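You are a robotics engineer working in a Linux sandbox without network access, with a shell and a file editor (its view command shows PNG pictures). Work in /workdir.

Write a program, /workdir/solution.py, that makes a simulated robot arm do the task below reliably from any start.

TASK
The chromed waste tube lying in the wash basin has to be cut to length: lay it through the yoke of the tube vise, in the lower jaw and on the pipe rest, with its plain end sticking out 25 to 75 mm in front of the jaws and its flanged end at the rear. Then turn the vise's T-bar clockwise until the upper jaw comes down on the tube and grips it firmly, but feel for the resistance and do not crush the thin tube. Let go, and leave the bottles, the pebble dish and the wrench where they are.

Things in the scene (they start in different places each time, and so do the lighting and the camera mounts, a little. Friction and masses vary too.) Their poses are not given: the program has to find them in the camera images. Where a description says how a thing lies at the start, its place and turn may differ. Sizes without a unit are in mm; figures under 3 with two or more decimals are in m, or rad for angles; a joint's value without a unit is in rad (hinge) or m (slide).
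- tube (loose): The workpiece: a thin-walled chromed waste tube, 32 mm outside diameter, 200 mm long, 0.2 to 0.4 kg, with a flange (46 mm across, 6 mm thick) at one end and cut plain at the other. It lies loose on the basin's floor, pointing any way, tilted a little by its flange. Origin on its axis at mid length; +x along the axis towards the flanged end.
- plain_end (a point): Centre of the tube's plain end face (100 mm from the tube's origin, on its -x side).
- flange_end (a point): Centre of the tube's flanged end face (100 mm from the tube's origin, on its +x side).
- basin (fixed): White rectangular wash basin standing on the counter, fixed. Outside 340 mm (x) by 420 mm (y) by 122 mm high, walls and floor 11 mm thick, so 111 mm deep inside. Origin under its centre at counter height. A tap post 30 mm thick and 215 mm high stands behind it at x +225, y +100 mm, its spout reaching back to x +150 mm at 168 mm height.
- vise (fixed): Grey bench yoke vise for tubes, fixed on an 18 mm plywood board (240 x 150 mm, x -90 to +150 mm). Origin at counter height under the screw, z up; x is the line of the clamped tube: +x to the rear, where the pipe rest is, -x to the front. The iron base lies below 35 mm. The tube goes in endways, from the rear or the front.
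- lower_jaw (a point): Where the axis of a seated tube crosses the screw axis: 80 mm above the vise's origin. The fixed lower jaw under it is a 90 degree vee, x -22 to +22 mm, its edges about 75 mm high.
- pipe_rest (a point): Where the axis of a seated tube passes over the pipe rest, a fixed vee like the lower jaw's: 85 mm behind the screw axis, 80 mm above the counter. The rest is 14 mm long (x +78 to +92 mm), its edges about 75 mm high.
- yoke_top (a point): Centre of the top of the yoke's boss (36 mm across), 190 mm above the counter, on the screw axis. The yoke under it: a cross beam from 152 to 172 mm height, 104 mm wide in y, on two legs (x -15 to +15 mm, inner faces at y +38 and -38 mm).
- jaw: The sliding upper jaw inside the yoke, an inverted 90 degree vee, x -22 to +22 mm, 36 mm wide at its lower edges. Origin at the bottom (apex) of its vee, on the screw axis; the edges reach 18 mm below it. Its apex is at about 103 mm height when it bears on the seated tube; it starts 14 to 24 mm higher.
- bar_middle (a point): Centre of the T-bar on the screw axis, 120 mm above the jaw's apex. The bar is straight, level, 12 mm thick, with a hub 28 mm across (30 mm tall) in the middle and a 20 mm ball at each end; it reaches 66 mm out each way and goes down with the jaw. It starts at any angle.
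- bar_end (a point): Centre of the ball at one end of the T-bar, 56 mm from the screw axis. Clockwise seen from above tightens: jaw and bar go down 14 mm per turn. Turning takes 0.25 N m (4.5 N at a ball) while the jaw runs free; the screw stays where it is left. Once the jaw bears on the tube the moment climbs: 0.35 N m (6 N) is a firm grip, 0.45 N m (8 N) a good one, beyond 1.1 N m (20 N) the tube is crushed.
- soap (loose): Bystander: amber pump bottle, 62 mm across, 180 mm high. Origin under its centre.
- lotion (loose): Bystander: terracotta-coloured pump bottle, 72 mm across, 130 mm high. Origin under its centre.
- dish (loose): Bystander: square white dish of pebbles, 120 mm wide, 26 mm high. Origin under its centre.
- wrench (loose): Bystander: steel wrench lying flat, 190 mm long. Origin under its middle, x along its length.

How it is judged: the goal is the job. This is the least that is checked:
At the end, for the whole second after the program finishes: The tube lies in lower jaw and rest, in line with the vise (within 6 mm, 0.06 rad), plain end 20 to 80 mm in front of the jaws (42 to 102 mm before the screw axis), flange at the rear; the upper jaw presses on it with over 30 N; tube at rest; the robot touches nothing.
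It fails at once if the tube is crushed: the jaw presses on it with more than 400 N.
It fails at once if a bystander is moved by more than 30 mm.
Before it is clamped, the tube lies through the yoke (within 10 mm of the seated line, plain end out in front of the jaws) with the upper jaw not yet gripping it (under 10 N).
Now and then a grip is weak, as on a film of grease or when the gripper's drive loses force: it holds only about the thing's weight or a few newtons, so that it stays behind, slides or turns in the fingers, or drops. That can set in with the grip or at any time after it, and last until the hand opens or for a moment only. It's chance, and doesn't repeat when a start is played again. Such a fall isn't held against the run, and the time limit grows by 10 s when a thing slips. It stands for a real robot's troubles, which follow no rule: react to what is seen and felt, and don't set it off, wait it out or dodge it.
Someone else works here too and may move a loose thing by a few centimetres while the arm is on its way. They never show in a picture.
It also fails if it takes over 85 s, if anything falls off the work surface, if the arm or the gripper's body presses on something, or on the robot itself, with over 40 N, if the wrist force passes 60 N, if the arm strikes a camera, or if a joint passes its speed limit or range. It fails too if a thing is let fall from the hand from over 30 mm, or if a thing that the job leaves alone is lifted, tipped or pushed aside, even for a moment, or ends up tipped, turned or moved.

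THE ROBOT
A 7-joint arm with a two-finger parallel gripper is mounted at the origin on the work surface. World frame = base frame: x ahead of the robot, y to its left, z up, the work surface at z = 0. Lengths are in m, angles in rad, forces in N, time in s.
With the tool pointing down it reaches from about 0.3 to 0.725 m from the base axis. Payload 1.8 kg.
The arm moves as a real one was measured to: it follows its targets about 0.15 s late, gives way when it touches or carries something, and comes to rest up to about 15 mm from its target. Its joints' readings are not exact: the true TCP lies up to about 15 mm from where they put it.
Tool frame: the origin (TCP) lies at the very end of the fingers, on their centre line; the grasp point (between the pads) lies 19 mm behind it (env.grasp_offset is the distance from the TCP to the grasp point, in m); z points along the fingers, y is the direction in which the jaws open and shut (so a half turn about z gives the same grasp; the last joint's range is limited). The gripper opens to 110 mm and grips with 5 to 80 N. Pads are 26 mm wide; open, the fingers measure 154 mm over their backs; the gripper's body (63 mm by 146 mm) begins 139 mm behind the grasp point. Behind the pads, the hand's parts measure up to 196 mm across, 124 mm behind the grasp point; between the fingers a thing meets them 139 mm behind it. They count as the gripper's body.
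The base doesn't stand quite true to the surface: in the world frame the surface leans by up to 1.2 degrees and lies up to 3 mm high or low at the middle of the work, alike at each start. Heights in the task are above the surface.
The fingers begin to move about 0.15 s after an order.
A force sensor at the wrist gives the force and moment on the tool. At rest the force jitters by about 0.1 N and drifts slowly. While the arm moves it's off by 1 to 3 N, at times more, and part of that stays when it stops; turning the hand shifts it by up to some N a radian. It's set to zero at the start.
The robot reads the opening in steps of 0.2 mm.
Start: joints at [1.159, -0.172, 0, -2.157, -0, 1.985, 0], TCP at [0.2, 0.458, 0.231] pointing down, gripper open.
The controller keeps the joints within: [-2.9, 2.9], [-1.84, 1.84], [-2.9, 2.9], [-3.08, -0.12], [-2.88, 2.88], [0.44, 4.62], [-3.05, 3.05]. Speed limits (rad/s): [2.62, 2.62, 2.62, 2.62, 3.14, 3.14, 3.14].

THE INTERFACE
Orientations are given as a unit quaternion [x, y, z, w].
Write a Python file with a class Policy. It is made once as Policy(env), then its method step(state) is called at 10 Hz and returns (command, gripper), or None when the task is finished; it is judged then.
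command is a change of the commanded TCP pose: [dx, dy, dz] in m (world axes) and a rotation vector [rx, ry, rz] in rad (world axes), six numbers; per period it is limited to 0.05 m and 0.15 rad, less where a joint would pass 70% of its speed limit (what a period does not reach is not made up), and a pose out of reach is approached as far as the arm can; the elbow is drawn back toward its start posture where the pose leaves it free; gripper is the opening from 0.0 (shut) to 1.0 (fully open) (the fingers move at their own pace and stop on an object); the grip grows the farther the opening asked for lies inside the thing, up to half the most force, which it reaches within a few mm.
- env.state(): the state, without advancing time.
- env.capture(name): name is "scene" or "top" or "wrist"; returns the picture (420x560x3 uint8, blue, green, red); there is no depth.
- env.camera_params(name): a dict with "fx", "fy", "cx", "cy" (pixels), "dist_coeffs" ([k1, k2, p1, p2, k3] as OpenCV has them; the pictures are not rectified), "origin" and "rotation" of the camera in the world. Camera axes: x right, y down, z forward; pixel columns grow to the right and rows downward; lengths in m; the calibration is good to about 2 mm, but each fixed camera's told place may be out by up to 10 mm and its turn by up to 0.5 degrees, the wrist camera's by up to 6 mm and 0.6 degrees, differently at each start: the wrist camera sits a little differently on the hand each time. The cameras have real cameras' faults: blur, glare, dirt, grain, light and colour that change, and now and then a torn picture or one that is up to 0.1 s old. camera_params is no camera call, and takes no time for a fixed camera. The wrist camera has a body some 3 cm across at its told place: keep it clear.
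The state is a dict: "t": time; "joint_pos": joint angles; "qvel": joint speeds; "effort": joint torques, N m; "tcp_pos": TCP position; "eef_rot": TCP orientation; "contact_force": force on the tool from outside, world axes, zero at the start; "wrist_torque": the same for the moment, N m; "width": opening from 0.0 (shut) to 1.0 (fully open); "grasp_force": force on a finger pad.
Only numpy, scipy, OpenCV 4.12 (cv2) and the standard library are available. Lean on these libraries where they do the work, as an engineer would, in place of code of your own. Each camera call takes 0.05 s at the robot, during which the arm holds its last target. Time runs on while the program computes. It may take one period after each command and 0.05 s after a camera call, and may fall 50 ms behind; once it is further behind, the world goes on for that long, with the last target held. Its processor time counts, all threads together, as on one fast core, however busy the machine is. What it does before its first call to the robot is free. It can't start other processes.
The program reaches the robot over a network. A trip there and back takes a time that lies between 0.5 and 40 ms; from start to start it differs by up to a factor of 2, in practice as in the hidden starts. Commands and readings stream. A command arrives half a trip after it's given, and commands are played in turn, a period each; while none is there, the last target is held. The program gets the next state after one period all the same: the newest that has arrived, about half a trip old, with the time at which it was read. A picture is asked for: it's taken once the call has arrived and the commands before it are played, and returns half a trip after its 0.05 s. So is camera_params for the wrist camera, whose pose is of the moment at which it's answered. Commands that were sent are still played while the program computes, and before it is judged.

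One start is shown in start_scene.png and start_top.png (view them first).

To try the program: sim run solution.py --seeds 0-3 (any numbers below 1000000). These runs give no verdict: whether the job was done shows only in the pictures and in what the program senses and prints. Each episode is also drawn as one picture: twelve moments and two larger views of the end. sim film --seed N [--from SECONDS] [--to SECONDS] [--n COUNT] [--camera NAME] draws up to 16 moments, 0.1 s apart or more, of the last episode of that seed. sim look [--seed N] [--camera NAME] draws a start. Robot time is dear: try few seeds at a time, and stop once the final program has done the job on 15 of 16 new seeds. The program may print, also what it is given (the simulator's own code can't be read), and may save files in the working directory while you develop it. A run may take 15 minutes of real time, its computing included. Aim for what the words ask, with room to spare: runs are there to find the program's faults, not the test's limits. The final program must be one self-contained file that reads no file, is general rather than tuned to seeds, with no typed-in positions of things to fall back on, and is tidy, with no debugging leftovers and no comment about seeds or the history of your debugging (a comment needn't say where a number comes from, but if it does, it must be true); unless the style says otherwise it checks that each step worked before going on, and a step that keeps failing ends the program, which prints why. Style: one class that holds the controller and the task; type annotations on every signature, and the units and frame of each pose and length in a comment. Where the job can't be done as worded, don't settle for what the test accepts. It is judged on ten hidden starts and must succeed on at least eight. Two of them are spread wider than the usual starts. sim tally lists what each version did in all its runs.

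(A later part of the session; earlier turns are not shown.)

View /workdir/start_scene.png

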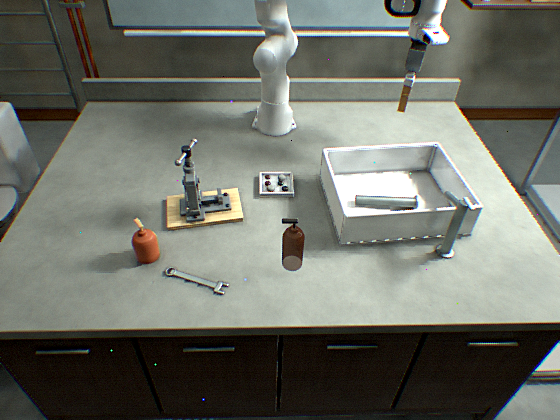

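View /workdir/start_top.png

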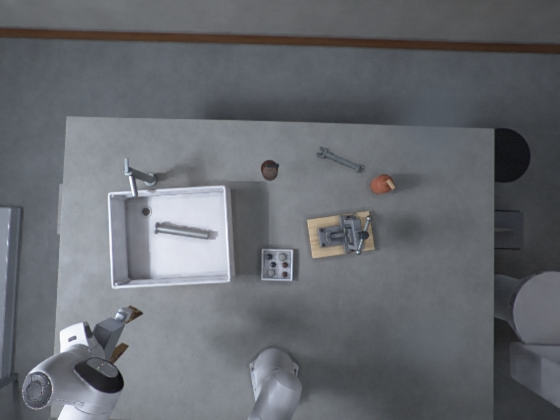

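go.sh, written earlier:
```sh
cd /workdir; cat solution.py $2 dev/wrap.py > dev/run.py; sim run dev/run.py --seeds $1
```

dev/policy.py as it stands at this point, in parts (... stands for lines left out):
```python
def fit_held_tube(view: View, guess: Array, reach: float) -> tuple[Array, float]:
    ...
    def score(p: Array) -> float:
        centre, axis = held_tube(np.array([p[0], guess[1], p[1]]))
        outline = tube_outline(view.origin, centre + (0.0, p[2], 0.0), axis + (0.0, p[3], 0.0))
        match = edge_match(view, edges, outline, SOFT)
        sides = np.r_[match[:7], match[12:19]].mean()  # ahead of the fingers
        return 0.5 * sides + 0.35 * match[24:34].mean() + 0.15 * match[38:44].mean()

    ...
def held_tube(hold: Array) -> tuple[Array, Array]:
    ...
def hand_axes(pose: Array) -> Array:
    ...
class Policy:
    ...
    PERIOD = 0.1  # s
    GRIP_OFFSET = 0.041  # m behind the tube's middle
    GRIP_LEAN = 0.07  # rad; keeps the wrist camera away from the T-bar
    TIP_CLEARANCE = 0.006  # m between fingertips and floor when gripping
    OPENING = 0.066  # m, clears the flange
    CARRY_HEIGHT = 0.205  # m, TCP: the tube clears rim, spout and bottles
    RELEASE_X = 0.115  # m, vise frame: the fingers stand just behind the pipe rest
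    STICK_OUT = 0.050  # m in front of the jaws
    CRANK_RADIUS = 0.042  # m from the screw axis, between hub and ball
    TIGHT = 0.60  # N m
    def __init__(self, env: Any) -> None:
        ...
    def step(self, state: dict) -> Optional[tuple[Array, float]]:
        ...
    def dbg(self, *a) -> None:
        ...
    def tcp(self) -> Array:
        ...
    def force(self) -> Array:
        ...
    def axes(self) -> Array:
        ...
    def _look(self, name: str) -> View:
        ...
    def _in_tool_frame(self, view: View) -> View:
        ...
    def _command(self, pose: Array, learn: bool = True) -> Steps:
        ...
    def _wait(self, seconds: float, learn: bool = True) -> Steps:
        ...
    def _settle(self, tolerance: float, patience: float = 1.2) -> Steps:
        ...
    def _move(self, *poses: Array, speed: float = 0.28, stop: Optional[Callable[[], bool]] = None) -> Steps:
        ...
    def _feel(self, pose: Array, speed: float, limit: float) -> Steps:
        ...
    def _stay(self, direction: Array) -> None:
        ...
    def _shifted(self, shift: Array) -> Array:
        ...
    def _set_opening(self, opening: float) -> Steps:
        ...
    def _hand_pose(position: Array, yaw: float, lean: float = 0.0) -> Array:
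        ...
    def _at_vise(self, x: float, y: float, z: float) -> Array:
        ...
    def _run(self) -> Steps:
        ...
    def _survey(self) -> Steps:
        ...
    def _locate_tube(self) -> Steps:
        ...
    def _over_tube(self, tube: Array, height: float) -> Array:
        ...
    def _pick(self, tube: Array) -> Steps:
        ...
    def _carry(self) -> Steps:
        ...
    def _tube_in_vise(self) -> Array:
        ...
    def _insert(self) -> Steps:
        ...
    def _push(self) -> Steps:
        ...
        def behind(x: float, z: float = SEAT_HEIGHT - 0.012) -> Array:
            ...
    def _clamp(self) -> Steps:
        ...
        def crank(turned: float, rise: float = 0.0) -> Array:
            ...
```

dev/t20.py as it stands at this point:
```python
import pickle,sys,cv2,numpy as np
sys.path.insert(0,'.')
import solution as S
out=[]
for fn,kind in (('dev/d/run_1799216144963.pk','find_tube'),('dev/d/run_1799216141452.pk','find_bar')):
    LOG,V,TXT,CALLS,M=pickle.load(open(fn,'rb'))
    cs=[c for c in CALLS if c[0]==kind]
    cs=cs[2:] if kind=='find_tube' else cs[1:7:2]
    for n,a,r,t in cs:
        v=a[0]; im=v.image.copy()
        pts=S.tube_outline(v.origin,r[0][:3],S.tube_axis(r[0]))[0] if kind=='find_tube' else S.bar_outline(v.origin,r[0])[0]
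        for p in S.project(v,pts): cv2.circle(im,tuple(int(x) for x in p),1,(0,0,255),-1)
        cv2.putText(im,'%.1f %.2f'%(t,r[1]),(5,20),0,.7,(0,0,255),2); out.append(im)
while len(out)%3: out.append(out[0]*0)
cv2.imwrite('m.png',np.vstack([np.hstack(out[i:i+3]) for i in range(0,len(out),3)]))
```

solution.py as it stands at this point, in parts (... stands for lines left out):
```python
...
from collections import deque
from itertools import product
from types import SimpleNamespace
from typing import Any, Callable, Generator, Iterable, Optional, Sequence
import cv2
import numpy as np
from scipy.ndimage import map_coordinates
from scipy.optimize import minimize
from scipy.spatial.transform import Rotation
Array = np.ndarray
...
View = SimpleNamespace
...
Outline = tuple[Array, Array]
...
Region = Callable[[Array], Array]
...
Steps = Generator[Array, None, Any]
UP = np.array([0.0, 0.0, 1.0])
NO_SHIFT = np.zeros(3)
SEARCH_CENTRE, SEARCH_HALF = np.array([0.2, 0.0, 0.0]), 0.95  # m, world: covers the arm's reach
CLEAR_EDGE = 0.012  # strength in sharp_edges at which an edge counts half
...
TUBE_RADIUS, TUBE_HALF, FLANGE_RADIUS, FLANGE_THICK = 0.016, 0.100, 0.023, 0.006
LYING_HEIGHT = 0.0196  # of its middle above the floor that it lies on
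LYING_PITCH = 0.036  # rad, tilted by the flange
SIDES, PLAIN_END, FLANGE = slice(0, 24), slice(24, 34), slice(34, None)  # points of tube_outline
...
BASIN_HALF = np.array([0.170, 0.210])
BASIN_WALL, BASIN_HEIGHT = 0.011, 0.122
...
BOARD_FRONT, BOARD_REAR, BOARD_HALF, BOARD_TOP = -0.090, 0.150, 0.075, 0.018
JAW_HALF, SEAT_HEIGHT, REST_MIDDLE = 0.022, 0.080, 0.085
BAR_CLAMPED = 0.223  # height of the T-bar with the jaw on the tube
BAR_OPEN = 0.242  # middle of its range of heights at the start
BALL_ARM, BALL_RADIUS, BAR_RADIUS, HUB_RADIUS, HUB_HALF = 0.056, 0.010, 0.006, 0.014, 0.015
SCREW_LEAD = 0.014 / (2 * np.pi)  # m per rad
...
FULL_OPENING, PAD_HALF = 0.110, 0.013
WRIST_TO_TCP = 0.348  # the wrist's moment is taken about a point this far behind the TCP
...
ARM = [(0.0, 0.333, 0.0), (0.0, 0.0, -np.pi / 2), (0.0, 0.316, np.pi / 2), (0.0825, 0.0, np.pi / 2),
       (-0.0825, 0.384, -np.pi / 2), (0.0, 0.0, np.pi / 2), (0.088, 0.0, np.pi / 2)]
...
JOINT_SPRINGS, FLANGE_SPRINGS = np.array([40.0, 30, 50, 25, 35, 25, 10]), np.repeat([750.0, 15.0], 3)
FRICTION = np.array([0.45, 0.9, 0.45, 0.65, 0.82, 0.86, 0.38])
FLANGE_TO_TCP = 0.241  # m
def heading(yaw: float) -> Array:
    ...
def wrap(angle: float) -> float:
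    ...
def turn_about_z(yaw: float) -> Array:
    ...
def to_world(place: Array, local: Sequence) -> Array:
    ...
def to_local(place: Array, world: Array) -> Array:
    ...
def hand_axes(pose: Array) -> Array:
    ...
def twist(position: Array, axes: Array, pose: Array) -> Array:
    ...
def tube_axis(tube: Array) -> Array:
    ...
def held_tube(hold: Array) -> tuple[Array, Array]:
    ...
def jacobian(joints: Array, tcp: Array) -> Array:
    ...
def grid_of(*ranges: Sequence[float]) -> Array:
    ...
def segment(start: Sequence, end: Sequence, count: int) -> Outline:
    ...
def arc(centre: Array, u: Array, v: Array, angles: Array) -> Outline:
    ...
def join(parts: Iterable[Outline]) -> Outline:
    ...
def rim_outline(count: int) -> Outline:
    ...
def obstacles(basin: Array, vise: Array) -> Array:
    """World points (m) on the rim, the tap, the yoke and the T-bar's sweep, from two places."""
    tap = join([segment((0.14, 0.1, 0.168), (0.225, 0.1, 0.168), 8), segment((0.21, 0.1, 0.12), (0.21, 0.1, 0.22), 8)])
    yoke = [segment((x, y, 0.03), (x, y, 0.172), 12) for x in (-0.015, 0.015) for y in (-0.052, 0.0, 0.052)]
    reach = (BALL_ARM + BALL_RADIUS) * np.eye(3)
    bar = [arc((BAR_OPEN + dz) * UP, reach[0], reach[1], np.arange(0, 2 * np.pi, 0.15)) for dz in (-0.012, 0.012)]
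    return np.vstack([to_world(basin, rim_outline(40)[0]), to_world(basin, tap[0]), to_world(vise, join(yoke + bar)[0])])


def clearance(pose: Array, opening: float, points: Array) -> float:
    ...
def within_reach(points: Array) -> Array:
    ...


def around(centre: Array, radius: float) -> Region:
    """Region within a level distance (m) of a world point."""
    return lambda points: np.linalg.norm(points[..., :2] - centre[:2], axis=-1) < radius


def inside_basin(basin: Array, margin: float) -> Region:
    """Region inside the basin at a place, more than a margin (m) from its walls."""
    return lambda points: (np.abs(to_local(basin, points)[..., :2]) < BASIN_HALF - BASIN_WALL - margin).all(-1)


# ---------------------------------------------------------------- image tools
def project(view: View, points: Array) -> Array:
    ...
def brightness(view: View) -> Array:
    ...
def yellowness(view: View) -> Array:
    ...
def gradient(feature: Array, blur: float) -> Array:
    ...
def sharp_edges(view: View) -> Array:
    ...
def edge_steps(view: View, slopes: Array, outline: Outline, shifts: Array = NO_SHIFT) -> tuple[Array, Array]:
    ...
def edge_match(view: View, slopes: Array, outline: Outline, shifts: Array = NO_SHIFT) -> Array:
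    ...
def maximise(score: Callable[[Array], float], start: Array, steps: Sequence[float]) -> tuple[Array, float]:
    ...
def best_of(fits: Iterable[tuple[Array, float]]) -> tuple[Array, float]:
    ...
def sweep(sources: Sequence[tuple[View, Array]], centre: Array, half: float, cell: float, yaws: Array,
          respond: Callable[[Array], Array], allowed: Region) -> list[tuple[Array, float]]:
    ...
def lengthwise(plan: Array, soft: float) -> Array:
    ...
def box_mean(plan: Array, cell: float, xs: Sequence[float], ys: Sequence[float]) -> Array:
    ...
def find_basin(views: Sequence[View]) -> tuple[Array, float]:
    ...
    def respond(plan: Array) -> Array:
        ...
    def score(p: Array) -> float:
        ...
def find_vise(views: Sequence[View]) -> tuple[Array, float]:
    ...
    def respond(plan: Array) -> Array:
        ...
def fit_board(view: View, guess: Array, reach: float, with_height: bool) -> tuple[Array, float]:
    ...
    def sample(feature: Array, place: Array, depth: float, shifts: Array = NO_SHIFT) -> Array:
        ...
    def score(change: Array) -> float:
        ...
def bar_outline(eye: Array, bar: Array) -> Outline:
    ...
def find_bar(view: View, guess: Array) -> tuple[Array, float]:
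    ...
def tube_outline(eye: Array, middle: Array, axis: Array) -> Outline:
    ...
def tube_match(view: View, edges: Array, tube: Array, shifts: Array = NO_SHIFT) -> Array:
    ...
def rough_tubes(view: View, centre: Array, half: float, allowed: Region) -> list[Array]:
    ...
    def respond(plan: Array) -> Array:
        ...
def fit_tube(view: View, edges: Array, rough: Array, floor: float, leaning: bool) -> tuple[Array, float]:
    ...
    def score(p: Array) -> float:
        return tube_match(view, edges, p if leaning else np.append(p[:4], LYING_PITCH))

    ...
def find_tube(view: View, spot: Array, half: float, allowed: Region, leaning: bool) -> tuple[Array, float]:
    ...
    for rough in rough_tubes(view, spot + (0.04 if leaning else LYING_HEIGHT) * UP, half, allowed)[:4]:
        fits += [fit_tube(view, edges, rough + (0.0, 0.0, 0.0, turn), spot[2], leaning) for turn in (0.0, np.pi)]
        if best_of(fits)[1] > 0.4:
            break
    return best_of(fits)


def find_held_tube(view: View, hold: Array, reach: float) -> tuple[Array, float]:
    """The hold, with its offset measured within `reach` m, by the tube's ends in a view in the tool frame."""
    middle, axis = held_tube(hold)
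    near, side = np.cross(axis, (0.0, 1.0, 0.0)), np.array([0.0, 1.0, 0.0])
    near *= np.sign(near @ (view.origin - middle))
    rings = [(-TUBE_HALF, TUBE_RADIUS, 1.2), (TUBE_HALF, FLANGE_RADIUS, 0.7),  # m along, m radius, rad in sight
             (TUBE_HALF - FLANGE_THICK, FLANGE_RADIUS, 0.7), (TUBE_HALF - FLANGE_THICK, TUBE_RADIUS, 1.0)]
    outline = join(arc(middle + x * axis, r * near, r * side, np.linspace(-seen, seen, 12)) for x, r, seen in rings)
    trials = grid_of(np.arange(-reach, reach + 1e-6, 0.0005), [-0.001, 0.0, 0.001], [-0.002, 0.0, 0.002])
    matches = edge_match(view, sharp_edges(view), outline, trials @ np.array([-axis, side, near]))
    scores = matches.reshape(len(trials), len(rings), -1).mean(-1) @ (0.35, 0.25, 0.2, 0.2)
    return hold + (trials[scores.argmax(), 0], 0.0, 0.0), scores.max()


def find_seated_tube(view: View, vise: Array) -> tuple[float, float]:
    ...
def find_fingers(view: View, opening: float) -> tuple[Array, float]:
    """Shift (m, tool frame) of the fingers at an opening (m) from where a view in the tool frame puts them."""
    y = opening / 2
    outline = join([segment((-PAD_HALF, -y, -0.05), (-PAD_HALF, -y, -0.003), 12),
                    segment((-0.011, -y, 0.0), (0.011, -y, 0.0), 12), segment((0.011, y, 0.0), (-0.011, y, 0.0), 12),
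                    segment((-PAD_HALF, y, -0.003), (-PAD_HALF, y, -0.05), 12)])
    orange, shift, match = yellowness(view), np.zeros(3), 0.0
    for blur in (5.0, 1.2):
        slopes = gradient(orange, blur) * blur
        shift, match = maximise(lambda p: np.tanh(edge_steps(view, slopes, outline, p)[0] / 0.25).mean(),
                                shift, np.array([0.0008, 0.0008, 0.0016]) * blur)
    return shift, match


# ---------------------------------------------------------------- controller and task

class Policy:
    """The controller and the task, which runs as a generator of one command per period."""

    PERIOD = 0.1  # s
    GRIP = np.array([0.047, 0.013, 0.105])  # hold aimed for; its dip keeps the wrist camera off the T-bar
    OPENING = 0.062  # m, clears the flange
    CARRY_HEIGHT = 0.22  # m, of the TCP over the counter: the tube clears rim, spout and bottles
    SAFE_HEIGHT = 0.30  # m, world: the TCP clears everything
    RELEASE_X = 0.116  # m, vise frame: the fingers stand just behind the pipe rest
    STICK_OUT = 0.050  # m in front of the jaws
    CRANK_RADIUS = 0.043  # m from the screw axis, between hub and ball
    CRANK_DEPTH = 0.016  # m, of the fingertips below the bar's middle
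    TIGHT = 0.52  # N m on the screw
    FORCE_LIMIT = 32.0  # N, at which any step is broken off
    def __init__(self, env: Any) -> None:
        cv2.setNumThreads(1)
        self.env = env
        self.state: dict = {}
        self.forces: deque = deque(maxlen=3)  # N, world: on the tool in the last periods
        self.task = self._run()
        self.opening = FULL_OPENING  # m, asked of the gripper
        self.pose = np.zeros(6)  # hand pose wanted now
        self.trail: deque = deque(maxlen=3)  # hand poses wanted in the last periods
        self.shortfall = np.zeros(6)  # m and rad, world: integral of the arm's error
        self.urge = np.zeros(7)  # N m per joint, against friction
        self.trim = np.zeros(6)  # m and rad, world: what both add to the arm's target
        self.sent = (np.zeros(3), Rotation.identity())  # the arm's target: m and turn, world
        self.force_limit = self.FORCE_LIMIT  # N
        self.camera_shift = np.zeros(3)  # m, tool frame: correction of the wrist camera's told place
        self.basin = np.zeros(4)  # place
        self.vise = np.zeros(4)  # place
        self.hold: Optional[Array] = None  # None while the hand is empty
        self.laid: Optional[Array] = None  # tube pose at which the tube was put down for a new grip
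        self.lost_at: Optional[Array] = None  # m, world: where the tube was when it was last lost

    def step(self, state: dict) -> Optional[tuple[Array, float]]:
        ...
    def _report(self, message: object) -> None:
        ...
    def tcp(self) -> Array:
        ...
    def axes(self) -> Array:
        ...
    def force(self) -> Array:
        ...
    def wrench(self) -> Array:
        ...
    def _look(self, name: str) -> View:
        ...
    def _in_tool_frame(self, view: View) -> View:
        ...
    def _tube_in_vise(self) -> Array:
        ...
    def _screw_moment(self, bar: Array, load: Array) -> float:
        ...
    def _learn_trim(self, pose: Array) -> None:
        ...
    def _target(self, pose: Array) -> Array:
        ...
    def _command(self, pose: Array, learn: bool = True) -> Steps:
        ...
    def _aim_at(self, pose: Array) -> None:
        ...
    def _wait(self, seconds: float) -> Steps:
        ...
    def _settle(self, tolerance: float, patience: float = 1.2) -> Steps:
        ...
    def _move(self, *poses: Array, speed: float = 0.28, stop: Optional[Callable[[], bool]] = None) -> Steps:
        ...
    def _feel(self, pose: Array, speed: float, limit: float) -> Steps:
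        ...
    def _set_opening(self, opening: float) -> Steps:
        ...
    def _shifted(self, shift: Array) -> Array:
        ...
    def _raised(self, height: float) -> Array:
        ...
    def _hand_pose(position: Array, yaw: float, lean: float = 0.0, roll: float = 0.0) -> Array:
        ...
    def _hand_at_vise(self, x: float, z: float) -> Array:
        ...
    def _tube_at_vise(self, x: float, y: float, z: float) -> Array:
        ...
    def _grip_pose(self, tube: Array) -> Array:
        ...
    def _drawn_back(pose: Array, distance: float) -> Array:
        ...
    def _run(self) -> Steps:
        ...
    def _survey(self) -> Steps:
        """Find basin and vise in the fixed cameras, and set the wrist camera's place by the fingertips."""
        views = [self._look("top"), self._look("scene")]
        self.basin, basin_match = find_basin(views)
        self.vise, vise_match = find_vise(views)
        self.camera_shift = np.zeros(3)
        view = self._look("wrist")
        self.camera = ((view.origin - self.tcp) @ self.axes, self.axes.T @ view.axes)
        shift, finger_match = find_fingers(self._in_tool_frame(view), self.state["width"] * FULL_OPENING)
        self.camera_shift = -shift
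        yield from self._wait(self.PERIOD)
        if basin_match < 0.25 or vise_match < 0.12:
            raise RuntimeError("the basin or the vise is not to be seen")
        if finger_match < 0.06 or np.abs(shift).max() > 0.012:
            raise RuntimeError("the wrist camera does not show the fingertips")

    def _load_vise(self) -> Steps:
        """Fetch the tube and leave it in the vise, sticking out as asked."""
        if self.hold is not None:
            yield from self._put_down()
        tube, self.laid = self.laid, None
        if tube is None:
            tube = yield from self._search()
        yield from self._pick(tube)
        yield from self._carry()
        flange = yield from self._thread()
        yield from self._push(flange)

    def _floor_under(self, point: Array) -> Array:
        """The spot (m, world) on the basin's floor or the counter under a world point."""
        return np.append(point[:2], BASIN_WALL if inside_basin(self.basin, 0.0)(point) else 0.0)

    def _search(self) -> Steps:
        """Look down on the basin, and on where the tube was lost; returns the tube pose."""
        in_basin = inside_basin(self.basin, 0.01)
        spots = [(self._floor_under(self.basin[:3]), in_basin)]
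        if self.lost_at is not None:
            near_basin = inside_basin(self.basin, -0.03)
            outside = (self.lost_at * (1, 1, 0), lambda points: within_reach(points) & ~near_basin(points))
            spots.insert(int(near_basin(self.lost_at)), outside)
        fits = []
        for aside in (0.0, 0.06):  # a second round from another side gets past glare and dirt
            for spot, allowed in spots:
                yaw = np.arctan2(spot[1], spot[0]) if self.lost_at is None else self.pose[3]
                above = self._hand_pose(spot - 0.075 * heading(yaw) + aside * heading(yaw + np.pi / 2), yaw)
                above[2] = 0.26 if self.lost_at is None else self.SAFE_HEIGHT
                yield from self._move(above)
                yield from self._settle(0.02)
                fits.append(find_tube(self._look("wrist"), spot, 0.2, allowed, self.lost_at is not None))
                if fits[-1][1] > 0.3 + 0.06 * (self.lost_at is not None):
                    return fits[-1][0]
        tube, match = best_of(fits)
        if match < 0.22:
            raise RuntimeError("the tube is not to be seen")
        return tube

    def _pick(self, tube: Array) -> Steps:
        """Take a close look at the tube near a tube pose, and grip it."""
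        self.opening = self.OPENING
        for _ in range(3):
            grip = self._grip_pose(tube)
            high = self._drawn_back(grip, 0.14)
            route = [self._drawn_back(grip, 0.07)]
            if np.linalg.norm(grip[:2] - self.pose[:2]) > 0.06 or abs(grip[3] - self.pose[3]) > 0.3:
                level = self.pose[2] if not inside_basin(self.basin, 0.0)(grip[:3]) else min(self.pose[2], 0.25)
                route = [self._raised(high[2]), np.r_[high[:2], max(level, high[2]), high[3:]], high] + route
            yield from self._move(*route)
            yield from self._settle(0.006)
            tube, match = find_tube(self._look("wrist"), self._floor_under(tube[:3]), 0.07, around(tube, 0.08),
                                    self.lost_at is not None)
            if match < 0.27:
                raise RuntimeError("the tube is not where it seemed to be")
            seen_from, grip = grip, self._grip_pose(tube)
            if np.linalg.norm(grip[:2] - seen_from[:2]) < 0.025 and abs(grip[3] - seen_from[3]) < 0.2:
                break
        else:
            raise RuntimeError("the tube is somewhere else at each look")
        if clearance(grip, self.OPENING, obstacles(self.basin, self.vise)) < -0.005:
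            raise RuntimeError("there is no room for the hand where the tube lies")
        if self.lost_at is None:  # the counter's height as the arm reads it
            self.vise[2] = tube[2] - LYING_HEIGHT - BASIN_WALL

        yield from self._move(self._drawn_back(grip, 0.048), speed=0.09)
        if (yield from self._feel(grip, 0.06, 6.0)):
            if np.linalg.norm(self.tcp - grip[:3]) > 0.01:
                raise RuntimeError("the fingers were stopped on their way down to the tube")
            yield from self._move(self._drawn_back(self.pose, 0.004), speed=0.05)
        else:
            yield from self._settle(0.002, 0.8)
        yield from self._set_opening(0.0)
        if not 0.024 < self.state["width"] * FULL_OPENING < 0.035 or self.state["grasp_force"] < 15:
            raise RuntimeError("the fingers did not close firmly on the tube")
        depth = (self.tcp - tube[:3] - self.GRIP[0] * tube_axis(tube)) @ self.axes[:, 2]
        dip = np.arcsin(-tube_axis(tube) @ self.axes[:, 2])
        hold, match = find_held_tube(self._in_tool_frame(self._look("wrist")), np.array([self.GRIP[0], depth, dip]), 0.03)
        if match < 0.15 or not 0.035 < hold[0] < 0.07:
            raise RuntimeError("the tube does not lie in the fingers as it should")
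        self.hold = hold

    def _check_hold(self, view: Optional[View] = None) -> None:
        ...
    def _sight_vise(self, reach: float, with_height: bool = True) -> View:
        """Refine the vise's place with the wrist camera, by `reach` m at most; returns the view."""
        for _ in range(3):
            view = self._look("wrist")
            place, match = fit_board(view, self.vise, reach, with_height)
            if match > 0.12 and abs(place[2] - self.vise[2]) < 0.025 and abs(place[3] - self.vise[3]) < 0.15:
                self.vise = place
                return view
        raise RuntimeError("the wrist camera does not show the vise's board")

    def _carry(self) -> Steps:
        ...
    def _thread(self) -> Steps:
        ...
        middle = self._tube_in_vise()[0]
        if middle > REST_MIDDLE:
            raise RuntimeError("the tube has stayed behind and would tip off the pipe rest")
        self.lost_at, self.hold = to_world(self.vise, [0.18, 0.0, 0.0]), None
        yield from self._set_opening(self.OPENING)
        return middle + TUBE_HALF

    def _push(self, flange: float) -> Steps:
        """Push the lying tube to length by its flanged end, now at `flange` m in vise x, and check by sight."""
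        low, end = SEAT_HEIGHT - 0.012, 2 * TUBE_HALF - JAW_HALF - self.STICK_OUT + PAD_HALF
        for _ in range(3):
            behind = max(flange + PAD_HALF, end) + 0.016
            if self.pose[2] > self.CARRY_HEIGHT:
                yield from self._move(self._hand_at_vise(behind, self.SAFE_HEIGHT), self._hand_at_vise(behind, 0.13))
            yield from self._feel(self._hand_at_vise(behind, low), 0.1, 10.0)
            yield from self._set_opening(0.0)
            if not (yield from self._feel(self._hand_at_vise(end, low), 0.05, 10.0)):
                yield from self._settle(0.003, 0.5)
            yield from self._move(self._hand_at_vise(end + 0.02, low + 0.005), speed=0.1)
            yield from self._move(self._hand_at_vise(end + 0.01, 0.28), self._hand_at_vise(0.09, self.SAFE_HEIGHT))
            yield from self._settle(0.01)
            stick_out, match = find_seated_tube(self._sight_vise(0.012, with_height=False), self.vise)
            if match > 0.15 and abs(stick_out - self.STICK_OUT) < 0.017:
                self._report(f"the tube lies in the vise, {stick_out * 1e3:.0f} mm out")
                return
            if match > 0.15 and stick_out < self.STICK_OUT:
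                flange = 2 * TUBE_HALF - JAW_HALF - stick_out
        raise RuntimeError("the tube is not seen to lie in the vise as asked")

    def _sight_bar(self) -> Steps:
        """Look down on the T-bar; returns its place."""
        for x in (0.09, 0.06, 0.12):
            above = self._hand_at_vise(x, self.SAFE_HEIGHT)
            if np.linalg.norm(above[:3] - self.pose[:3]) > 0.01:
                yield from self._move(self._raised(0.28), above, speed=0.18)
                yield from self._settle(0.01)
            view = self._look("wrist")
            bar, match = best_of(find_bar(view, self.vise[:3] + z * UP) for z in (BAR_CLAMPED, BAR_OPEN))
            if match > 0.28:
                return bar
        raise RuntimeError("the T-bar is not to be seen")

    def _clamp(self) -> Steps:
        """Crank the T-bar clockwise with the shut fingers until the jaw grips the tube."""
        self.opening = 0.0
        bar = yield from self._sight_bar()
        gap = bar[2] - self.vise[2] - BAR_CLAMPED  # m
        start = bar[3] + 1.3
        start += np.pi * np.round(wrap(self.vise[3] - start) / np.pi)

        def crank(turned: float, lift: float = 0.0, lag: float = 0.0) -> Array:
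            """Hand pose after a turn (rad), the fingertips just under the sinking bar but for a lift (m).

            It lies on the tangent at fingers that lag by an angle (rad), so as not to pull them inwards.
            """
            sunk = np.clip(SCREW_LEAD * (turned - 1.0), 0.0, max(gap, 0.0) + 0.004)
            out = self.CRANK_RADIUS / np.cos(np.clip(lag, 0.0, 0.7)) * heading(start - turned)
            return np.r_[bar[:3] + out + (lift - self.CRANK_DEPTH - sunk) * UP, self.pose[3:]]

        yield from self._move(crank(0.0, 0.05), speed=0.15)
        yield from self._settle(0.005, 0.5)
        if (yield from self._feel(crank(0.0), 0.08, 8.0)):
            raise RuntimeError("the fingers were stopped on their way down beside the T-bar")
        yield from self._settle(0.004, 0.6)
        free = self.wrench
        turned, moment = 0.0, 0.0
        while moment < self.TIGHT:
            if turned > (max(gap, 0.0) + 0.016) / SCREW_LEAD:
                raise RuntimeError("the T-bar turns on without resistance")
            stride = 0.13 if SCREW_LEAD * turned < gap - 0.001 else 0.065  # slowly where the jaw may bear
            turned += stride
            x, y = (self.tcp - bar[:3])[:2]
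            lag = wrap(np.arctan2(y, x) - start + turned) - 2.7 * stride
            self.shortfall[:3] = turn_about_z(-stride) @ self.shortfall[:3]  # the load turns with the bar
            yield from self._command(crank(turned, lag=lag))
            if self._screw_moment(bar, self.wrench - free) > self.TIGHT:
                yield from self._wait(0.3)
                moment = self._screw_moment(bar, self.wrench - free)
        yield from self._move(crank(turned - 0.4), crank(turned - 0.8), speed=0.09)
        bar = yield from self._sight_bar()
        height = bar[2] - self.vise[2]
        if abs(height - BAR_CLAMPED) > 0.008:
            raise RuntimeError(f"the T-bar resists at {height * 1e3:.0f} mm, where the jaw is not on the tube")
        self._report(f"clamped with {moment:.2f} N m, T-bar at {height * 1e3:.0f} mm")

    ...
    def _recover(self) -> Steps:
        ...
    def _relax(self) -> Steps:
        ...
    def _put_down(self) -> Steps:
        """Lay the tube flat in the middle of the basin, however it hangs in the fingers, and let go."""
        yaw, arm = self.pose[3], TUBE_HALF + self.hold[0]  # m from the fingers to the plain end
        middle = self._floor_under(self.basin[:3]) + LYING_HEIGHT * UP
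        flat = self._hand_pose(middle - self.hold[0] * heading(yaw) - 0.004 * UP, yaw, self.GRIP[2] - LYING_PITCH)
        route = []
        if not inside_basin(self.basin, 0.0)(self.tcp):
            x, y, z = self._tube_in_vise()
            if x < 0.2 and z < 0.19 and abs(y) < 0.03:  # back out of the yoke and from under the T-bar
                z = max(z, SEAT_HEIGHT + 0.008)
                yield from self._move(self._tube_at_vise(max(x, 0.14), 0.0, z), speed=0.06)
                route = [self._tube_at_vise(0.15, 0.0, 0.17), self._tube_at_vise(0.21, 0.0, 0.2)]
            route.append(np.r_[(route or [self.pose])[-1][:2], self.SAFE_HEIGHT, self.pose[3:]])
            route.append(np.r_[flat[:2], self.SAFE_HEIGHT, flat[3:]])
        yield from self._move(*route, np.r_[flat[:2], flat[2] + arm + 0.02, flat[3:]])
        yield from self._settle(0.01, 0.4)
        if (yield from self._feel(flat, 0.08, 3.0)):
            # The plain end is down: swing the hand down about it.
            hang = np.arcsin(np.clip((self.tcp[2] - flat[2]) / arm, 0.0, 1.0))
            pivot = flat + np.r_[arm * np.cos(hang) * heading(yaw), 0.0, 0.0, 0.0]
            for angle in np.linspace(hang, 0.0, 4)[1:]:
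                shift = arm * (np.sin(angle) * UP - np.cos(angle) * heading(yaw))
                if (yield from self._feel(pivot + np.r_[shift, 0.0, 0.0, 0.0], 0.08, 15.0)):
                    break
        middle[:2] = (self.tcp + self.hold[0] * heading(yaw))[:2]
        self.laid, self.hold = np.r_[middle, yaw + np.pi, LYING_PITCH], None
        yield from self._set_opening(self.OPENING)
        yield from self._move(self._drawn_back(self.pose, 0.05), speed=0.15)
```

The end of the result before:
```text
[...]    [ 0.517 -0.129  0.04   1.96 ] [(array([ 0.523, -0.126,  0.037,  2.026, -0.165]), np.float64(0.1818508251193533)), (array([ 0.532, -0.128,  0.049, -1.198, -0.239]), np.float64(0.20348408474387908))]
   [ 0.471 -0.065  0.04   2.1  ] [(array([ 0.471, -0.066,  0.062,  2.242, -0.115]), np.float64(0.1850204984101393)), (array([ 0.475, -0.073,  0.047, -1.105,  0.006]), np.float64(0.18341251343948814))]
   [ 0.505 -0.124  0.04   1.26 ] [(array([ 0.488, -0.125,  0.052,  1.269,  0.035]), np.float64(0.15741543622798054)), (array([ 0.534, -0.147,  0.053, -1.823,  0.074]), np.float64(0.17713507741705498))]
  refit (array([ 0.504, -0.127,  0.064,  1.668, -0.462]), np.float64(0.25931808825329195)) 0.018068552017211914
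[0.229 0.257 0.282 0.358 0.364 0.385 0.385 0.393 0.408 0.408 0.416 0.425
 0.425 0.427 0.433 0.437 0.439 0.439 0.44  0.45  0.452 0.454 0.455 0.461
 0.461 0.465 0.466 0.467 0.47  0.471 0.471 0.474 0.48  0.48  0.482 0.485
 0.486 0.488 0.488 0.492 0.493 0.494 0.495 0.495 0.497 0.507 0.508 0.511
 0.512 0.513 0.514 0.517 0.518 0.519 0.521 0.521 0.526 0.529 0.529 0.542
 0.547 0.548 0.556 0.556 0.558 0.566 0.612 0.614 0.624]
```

```bash
cd /workdir && cp solution.py dev/solution_v10.py && python3 - <<'E'
s=open('solution.py').read()
def rep(a,b):
    global s
    assert s.count(a)==1,a
    s=s.replace(a,b)
rep('''def find_held_tube(''','''def refit_tube(view: View, guess: Array) -> tuple[Array, float]:
    """Pose of a tube, level or not, within about 15 mm of a tube pose."""
    edges = sharp_edges(view)
    ticks = np.arange(-0.012, 0.0121, 0.0015)
    shifts = grid_of(ticks, ticks, [-0.015, 0.0, 0.015])
    start = guess + np.r_[shifts[tube_match(view, edges, guess, shifts).argmax()], 0.0, 0.0]
    return maximise(lambda p: tube_match(view, edges, p), start, [0.001, 0.001, 0.004, 0.01, 0.05])


def find_held_tube(''')
rep('''def inside_basin(''','''def ahead_in_view(view: View, point: Array) -> Region:
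    """Region that a view shows higher up in the picture than a world point (m)."""
    return lambda points: project(view, points)[..., 1] < project(view, point)[1]


def common(*regions: Region) -> Region:
    """Region that lies in all of some regions."""
    return lambda points: np.all([region(points) for region in regions], axis=0)


def inside_basin(''')
rep('''        self.camera_shift = np.zeros(3)  # m, tool''','''        self.camera = (np.zeros(3), np.eye(3))  # the wrist camera's told origin (m) and axes, tool frame
        self.camera_shift = np.zeros(3)  # m, tool''')
rep('''        fits = []
        for aside in (0.0, 0.06):  # a second round from another side gets past glare and dirt
            for spot, allowed in spots:
                yaw = np.arctan2(spot[1], spot[0]) if self.lost_at is None else self.pose[3]
                above = self._hand_pose(spot - 0.075 * heading(yaw) + aside * heading(yaw + np.pi / 2), yaw)
                above[2] = 0.26 if self.lost_at is None else self.SAFE_HEIGHT
                yield from self._move(above)
                yield from self._settle(0.02)
                fits.append(find_tube(self._look("wrist"), spot, 0.2, allowed, self.lost_at is not None))
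                if fits[-1][1] > 0.3 + 0.06 * (self.lost_at is not None):
                    return fits[-1][0]
''','''        fits = []
        # A second round from another side (m) gets past glare and dirt.
        for aside, (spot, allowed) in product((0.0, 0.06), spots):
            yaw = self.pose[3] if lost else np.arctan2(spot[1], spot[0])
            above = self._hand_pose(spot - 0.075 * heading(yaw) + aside * heading(yaw + np.pi / 2), yaw)
            above[2] = self.SAFE_HEIGHT if lost else 0.26
            yield from self._move(above)
            yield from self._settle(0.02)
            view = self._look("wrist")
            for radius in (0.1, 0.34) if lost else (0.34,):  # m
                region = common(allowed, around(spot, radius), ahead_in_view(view, self.tcp))  # clear of the fingers
                fits.append(find_tube(view, spot, min(radius, 0.2), region, lost))
                if fits[-1][1] > (0.34 if lost else 0.3):
                    return fits[-1][0]
''')
rep('''        in_basin = inside_basin(self.basin, 0.01)
        spots = [(self._floor_under(self.basin[:3]), in_basin)]
        if self.lost_at is not None:
''','''        lost = self.lost_at is not None
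        spots = [(self._floor_under(self.basin[:3]), inside_basin(self.basin, 0.01))]
        if lost:
''')
rep('''            tube, match = find_tube(self._look("wrist"), self._floor_under(tube[:3]), 0.07, around(tube, 0.08),
                                    self.lost_at is not None)
''','''            view = self._look("wrist")
            fits = [find_tube(view, self._floor_under(tube[:3]), 0.07, around(tube, 0.08), lost)]
            tube, match = best_of(fits + [refit_tube(view, tube)] if lost else fits)
''')
rep('''        self.opening = self.OPENING
        for _ in range(3):
            grip =''','''        self.opening = self.OPENING
        lost = self.lost_at is not None  # then it may lean on something
        for _ in range(3):
            grip =''')
rep('''        if self.lost_at is None:  # the counter's height as the arm reads it''','''        if not lost:  # the counter's height as the arm reads it''')
rep('''        hold, match = find_held_tube(self._in_tool_frame(self._look("wrist")), np.array([self.GRIP[0], depth, dip]), 0.03)
''','''        view = self._in_tool_frame(self._look("wrist"))
        hold, match = find_held_tube(view, np.array([self.GRIP[0], depth, dip]), 0.03)
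''')
a=s.index('    def _push('); b=s.index('    def _clamp(')
s=s[:a]+'''    def _push(self, flange: float) -> Steps:
        """Push the lying tube to length by its flanged end, which is now at `flange` m in vise x."""
        low, end = SEAT_HEIGHT - 0.012, 2 * TUBE_HALF - JAW_HALF - self.STICK_OUT + PAD_HALF  # m, vise z and x
        behind = max(flange + PAD_HALF, end) + 0.016
        if self.pose[2] > self.CARRY_HEIGHT:
            yield from self._move(self._hand_at_vise(behind, self.SAFE_HEIGHT), self._hand_at_vise(behind, 0.13))
        yield from self._feel(self._hand_at_vise(behind, low), 0.1, 10.0)
        yield from self._set_opening(0.0)
        if not (yield from self._feel(self._hand_at_vise(end, low), 0.05, 10.0)):
            yield from self._settle(0.003, 0.5)
        yield from self._move(self._hand_at_vise(end + 0.02, low + 0.005), speed=0.1)
        yield from self._move(self._hand_at_vise(end + 0.01, 0.28),
                              self._hand_at_vise(self.LOOKOUTS[0], self.SAFE_HEIGHT))
        yield from self._settle(0.01)

    def _hover(self, x: float) -> Steps:
        """Hold the hand still high above the vise, at `x` m in vise x."""
        above = self._hand_at_vise(x, self.SAFE_HEIGHT)
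        if np.linalg.norm(above[:3] - self.pose[:3]) > 0.01:
            yield from self._move(self._raised(0.28), above, speed=0.18)
            yield from self._settle(0.01)

    def _sight_seated_tube(self) -> Steps:
        """Look down on the vise; returns how far (m) the tube sticks out in front of the jaws."""
        for x in self.LOOKOUTS:
            yield from self._hover(x)
            stick_out, match = find_seated_tube(self._sight_vise(0.012, with_height=False), self.vise)
            if match > 0.15:
                return stick_out
        raise RuntimeError("the tube is not seen to lie in the vise")

    def _sight_bar(self) -> Steps:
        """Look down on the T-bar; returns its place. A faint sighting counts if another look agrees with it."""
        faint: list[Array] = []
        for x in self.LOOKOUTS:
            yield from self._hover(x)
            view = self._look("wrist")
            bar, match = best_of(find_bar(view, self.vise[:3] + z * UP) for z in (BAR_CLAMPED, BAR_OPEN))
            if match > 0.28 or any(np.abs(bar - other)[:3].max() < 0.008 and abs(np.sin(bar[3] - other[3])) < 0.08
                                   for other in faint):
                return bar
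            if match > 0.12:
                faint.append(bar)
        raise RuntimeError("the T-bar is not to be seen")

'''+s[b:]
rep('''        flange = yield from self._thread()
        yield from self._push(flange)
''','''        flange = yield from self._thread()
        for _ in range(3):
            yield from self._push(flange)
            stick_out = yield from self._sight_seated_tube()
            if abs(stick_out - self.STICK_OUT) < 0.017:
                self._report(f"the tube lies in the vise, {stick_out * 1e3:.0f} mm out")
                return
            flange = 2 * TUBE_HALF - JAW_HALF - stick_out
        raise RuntimeError(f"the tube stays {stick_out * 1e3:.0f} mm out")
''')
rep('''    CRANK_RADIUS =''','''    LOOKOUTS = (0.09, 0.06, 0.12)  # m, vise x: places of the TCP for looking down on the vise
    CRANK_RADIUS =''')
open('solution.py','w').write(s)
E
awk 'length>120{print FILENAME": "FNR}' solution.py; python3 -m pyflakes solution.py 2>&1 | head -3
python3 - <<'E'
import ast,re
s=open('/workdir/solution.py').read(); t=ast.parse(s)
for n in ast.walk(t):
    if isinstance(n,ast.FunctionDef):
        if n.returns is None or any(a.annotation is None and a.arg!='self' for a in n.args.args): print('ann',n.name)
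        if len(re.findall(r'\b'+n.name+r'\b',s))<2: print('unused',n.name)
for w in set(re.findall(r'\b[A-Z][A-Z_]{2,}\b',s))|{'deque','product','Sequence','Iterable','Optional','Callable'}:
    if len(re.findall(r'\b'+w+r'\b',s))<2: print('once',w)
E
cat > dev/t23.py <<'E'
import pickle,sys,glob,numpy as np
sys.path.insert(0,'.')
import solution as S
np.set_printoptions(precision=3,suppress=True,linewidth=200)
# does the "ahead of the fingers" limit ever cut off the tube in the first look?
for f in sorted(glob.glob('dev/d/run_*.pk')):
    try: LOG,V,TXT,CALLS,M=pickle.load(open(f,'rb'))
    except Exception: continue
    cs=[c for c in CALLS if c[0]=='find_tube']
    if len(cs)<2: continue
    v=cs[0][1][0]; st=[x[2] for x in V if x[1] is v][0]
    print(f[-8:], S.project(v,cs[1][2][0][:3]), S.project(v,np.array(st['tcp_pos'])), S.to_local(V[-1][5],cs[1][2][0][:3]))
LOG,V,TXT,CALLS,M=pickle.load(open('dev/d/run_1799216144963.pk','rb'))
for n,a,r,t in [c for c in CALLS if c[0]=='find_tube'][2:]:
    v,spot,half,lean=a
    if half>.1:
        st=[x[2] for x in V if x[1] is v][0]
        print(t,[S.find_tube(v,spot,min(R,.2),S.common(S.within_reach,S.around(spot,R),S.ahead_in_view(v,np.array(st['tcp_pos']))),True) for R in (.1,.34)])
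E
python3 dev/t23.py
```

```text
solution.py: 168
unused __init__
once BGR
once WARP_INVERSE_MAP
once ZYX
once MORPH_TOPHAT
once BORDER_REPLICATE
once INTER_LINEAR
29885.pk [250.099 122.387] [276.376 238.431] [-0.004  0.046  0.039]
30583.pk [312.393 145.809] [283.022 234.38 ] [ 0.012 -0.044  0.04 ]
36920.pk [282.55  137.034] [285.19  240.029] [0.003 0.006 0.04 ]
50061.pk [254.259 145.248] [282.639 242.264] [-0.02   0.037  0.04 ]
64139.pk [309.497 153.804] [284.454 242.481] [ 0.    -0.039  0.039]
69336.pk [254.912 128.581] [279.394 237.899] [-0.006  0.039  0.041]
74747.pk [287.369 134.221] [283.654 237.839] [ 0.01  -0.003  0.037]
83906.pk [291.846 111.581] [284.634 234.672] [0.035 0.015 0.041]
98684.pk [273.546 147.335] [285.34  237.958] [-0.015  0.008  0.041]
08013.pk [290.276 129.853] [285.087 240.926] [0.019 0.    0.039]
17515.pk [290.552 157.691] [278.4   240.095] [-0.011 -0.024  0.04 ]
43121.pk [268.165 114.384] [277.687 230.045] [0.014 0.032 0.04 ]
23391.pk [267.89  114.293] [277.681 229.916] [0.014 0.032 0.04 ]
24323.pk [290.4   130.008] [285.103 240.932] [ 0.019 -0.     0.039]
62340.pk [283.413 142.129] [283.527 229.512] [-0.011 -0.001  0.043]
64283.pk [311.097 126.381] [289.796 233.391] [ 0.033 -0.016  0.042]
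65040.pk [298.253 122.485] [282.298 237.486] [ 0.031 -0.008  0.04 ]
93012.pk [275.303 128.3  ] [283.083 239.153] [0.009 0.02  0.037]
00878.pk [258.036 108.198] [284.532 239.475] [0.034 0.048 0.039]
01682.pk [251.105 117.535] [281.529 241.169] [0.01  0.054 0.04 ]
04939.pk [307.115 150.93 ] [286.238 234.14 ] [-0.001 -0.04   0.04 ]
28790.pk [287.947 171.773] [282.204 236.567] [-0.032 -0.034  0.04 ]
36219.pk [283.95  139.449] [284.928 241.02 ] [0.003 0.    0.04 ]
37789.pk [276.756 121.885] [278.538 235.736] [0.017 0.019 0.04 ]
37840.pk [282.964 111.026] [286.93  234.303] [0.031 0.021 0.039]
61817.pk [279.448 135.611] [284.086 235.354] [0.    0.006 0.04 ]
10324.pk [292.532 139.688] [283.78  231.489] [ 0.002 -0.012  0.04 ]
11285.pk [274.715 128.676] [279.103 239.743] [0.011 0.014 0.04 ]
41452.pk [280.825 122.461] [283.992 239.518] [0.021 0.02  0.021]
44963.pk [276.646 148.602] [280.889 237.109] [-0.014 -0.002  0.04 ]
45938.pk [285.989 134.209] [282.751 231.374] [ 0.004 -0.001  0.04 ]
70814.pk [299.305 148.562] [283.701 232.865] [-0.004 -0.028  0.039]
75209.pk [297.417 135.199] [279.202 228.864] [ 0.014 -0.022  0.039]
76155.pk [310.401 142.963] [285.89  234.062] [ 0.013 -0.04   0.04 ]
19.9333 [(array([ 0.499, -0.133,  0.024,  1.651, -0.239]), np.float64(0.4313445347187572)), (array([ 0.502, -0.13 ,  0.076,  1.669, -0.458]), np.float64(0.40357946670181694))]
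28.0 [(array([ 0.499, -0.133,  0.024,  1.643, -0.253]), np.float64(0.4481019431113038)), (array([ 0.581,  0.023,  0.045, -2.53 ,  0.02 ]), np.float64(0.20021265429353746))]
31.7 [(array([ 0.565,  0.385,  0.079, -2.043,  0.552]), np.float64(0.17991471439837925)), (array([ 0.475,  0.424,  0.111, -0.077, -0.436]), np.float64(0.18164537645354875))]
35.125 [(array([ 0.493, -0.132,  0.028,  1.612, -0.25 ]), np.float64(0.3554383234902535)), (array([ 0.493, -0.132,  0.028,  1.605, -0.249]), np.float64(0.3548540803353794))]
38.9083 [(array([ 0.606,  0.389,  0.052, -1.578,  0.637]), np.float64(0.24433401760026513)), (array([0.478, 0.453, 0.08 , 3.068, 0.281]), np.float64(0.23326078957978902))]
```

```bash
cd /workdir && python3 - <<'E'
s=open('solution.py').read()
def rep(a,b):
    global s
    assert s.count(a)==1,a
    s=s.replace(a,b)
rep('''        return tube_match(view, edges, p if leaning else np.append(p[:4], LYING_PITCH))
''','''        if not leaning:
            return tube_match(view, edges, np.append(p[:4], LYING_PITCH))
        sunk = floor + TUBE_RADIUS - p[2] + TUBE_HALF * abs(np.sin(p[4]))  # m, of its low end into the floor
        return tube_match(view, edges, p) - 6.0 * max(0.0, sunk - 0.004)
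''')
rep('''        return np.append(point[:2], BASIN_WALL if inside_basin(self.basin, 0.0)(point) else 0.0)''',
'''        return np.append(point[:2], self.vise[2] + BASIN_WALL * inside_basin(self.basin, 0.0)(point))''')
rep('''            outside = (self.lost_at * (1, 1, 0), lambda points: within_reach(points) & ~near_basin(points))''',
'''            outside = (np.append(self.lost_at[:2], self.vise[2]), common(within_reach, lambda p: ~near_basin(p)))''')
rep('''heading(yaw) - 0.004 * UP, yaw,''','''heading(yaw) - 0.012 * UP, yaw,''')
rep('''    return np.vstack([to_world(basin, rim_outline(40)[0]), to_world(basin, tap[0]), to_world(vise, join(yoke + bar)[0])])''',
'''    return np.vstack([to_world(basin, join([rim_outline(40), tap])[0]), to_world(vise, join(yoke + bar)[0])])''')
open('solution.py','w').write(s)
E
awk 'length>120{print FILENAME": "FNR}' solution.py
sed -i 's/v,spot,half,lean=a/v,spot,half,lean=a; spot=spot+[0,0,.012]/' dev/t23.py; python3 dev/t23.py | tail -5
sed -i '$ s/.*/DELAY=(0.8,4.2);WIDTH=[.0285,.04,.04];DUR=[99]/' dev/inj1.py
bash dev/go.sh 50-54 dev/inj1.py > dev/o5.txt;  grep -v "#" dev/o5.txt | grep -v -e printed -e drawn
```

```text
19.9333 [(array([ 0.502, -0.13 ,  0.075,  1.668, -0.451]), np.float64(0.40371962475210665)), (array([ 0.597, -0.006,  0.038,  0.485, -0.137]), np.float64(0.1936698887820801))]
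28.0 [(array([ 0.502, -0.13 ,  0.075,  1.665, -0.464]), np.float64(0.39709868619150335)), (array([ 0.597, -0.005,  0.053,  0.49 ,  0.063]), np.float64(0.1709207787536406))]
31.7 [(array([0.506, 0.461, 0.086, 3.022, 0.285]), np.float64(0.19936697735525782)), (array([ 0.464,  0.432,  0.073, -0.119, -0.261]), np.float64(0.17943404217799683))]
35.125 [(array([ 0.503, -0.124,  0.075,  1.69 , -0.538]), np.float64(0.32840080505276426)), (array([ 0.494, -0.131,  0.044,  1.584,  0.167]), np.float64(0.303538740601774))]
38.9083 [(array([ 0.476,  0.455,  0.076, -0.124, -0.286]), np.float64(0.2062299672592676)), (array([0.478, 0.452, 0.08 , 3.042, 0.248]), np.float64(0.2288877358965463))]
seed 50: ran (44.35 s, 2.42 s of it while the program computed)
  peaks (forces smoothed over 0.04 s; joint_speed as a share of its limit): {'wrist_N': 15.56, 'joint_speed': 0.49}
    INJECT {'delay': 3.941333209700428, 'width': np.float64(0.0285), 'dur': np.int64(99), 't0': None, 'done': False}
    INJECT on at 12.9 [ 0.277 -0.009  0.206]
    27.3 s: the tube lies in the vise, 51 mm out
    42.5 s: clamped with 0.56 N m, T-bar at 226 mm
seed 51: ran (73.89 s, 5.42 s of it while the program computed)
  peaks (forces smoothed over 0.04 s; joint_speed as a share of its limit): {'wrist_N': 15.77, 'joint_speed': 0.47}
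    INJECT {'delay': 1.3397050855651198, 'width': np.float64(0.04), 'dur': np.int64(99), 't0': None, 'done': False}
    INJECT on at 9.6 [0.675 0.189 0.209]
    10.1 s: the tube has slipped out of the fingers
    28.7 s: the tube does not meet the pipe rest where it should
    58.0 s: the tube lies in the vise, 47 mm out
    72.0 s: clamped with 0.57 N m, T-bar at 225 mm
seed 52: ran (53.41 s, 3.29 s of it while the program computed)
  peaks (forces smoothed over 0.04 s; joint_speed as a share of its limit): {'wrist_N': 16.25, 'joint_speed': 0.45}
    INJECT {'delay': 3.9440486878740684, 'width': np.float64(0.04), 'dur': np.int64(99), 't0': None, 'done': False}
    INJECT on at 13.6 [0.385 0.052 0.207]
    14.1 s: the tube has slipped out of the fingers
    37.3 s: the tube lies in the vise, 49 mm out
    51.6 s: clamped with 0.60 N m, T-bar at 225 mm
seed 53: ran (63.53 s, 6.86 s of it while the program computed)
  peaks (forces smoothed over 0.04 s; joint_speed as a share of its limit): {'wrist_N': 16.65, 'joint_speed': 0.5}
    INJECT {'delay': 4.0946596026554, 'width': np.float64(0.04), 'dur': np.int64(99), 't0': None, 'done': False}
    INJECT on at 11.5 [ 0.259 -0.001  0.208]
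    12.1 s: the tube has slipped out of the fingers
    21.5 s: the fingers did not close firmly on the tube
    48.7 s: the tube lies in the vise, 51 mm out
    61.8 s: clamped with 0.56 N m, T-bar at 226 mm
seed 54: stopped at 95.01 s: out of time (95.01 s, 25.02 s of it while the program computed)
  peaks (forces smoothed over 0.04 s; joint_speed as a share of its limit): {'wrist_N': 43.67, 'joint_speed': 0.62}
    INJECT {'delay': 3.393512264081023, 'width': np.float64(0.04), 'dur': np.int64(99), 't0': None, 'done': False}
    INJECT on at 12.8 [-0.127  0.018  0.206]
    13.3 s: the tube has slipped out of the fingers
    36.4 s: the hand met 33 N
    62.6 s: the hand met 37 N
    82.1 s: the hand met 44 N
5 run
```

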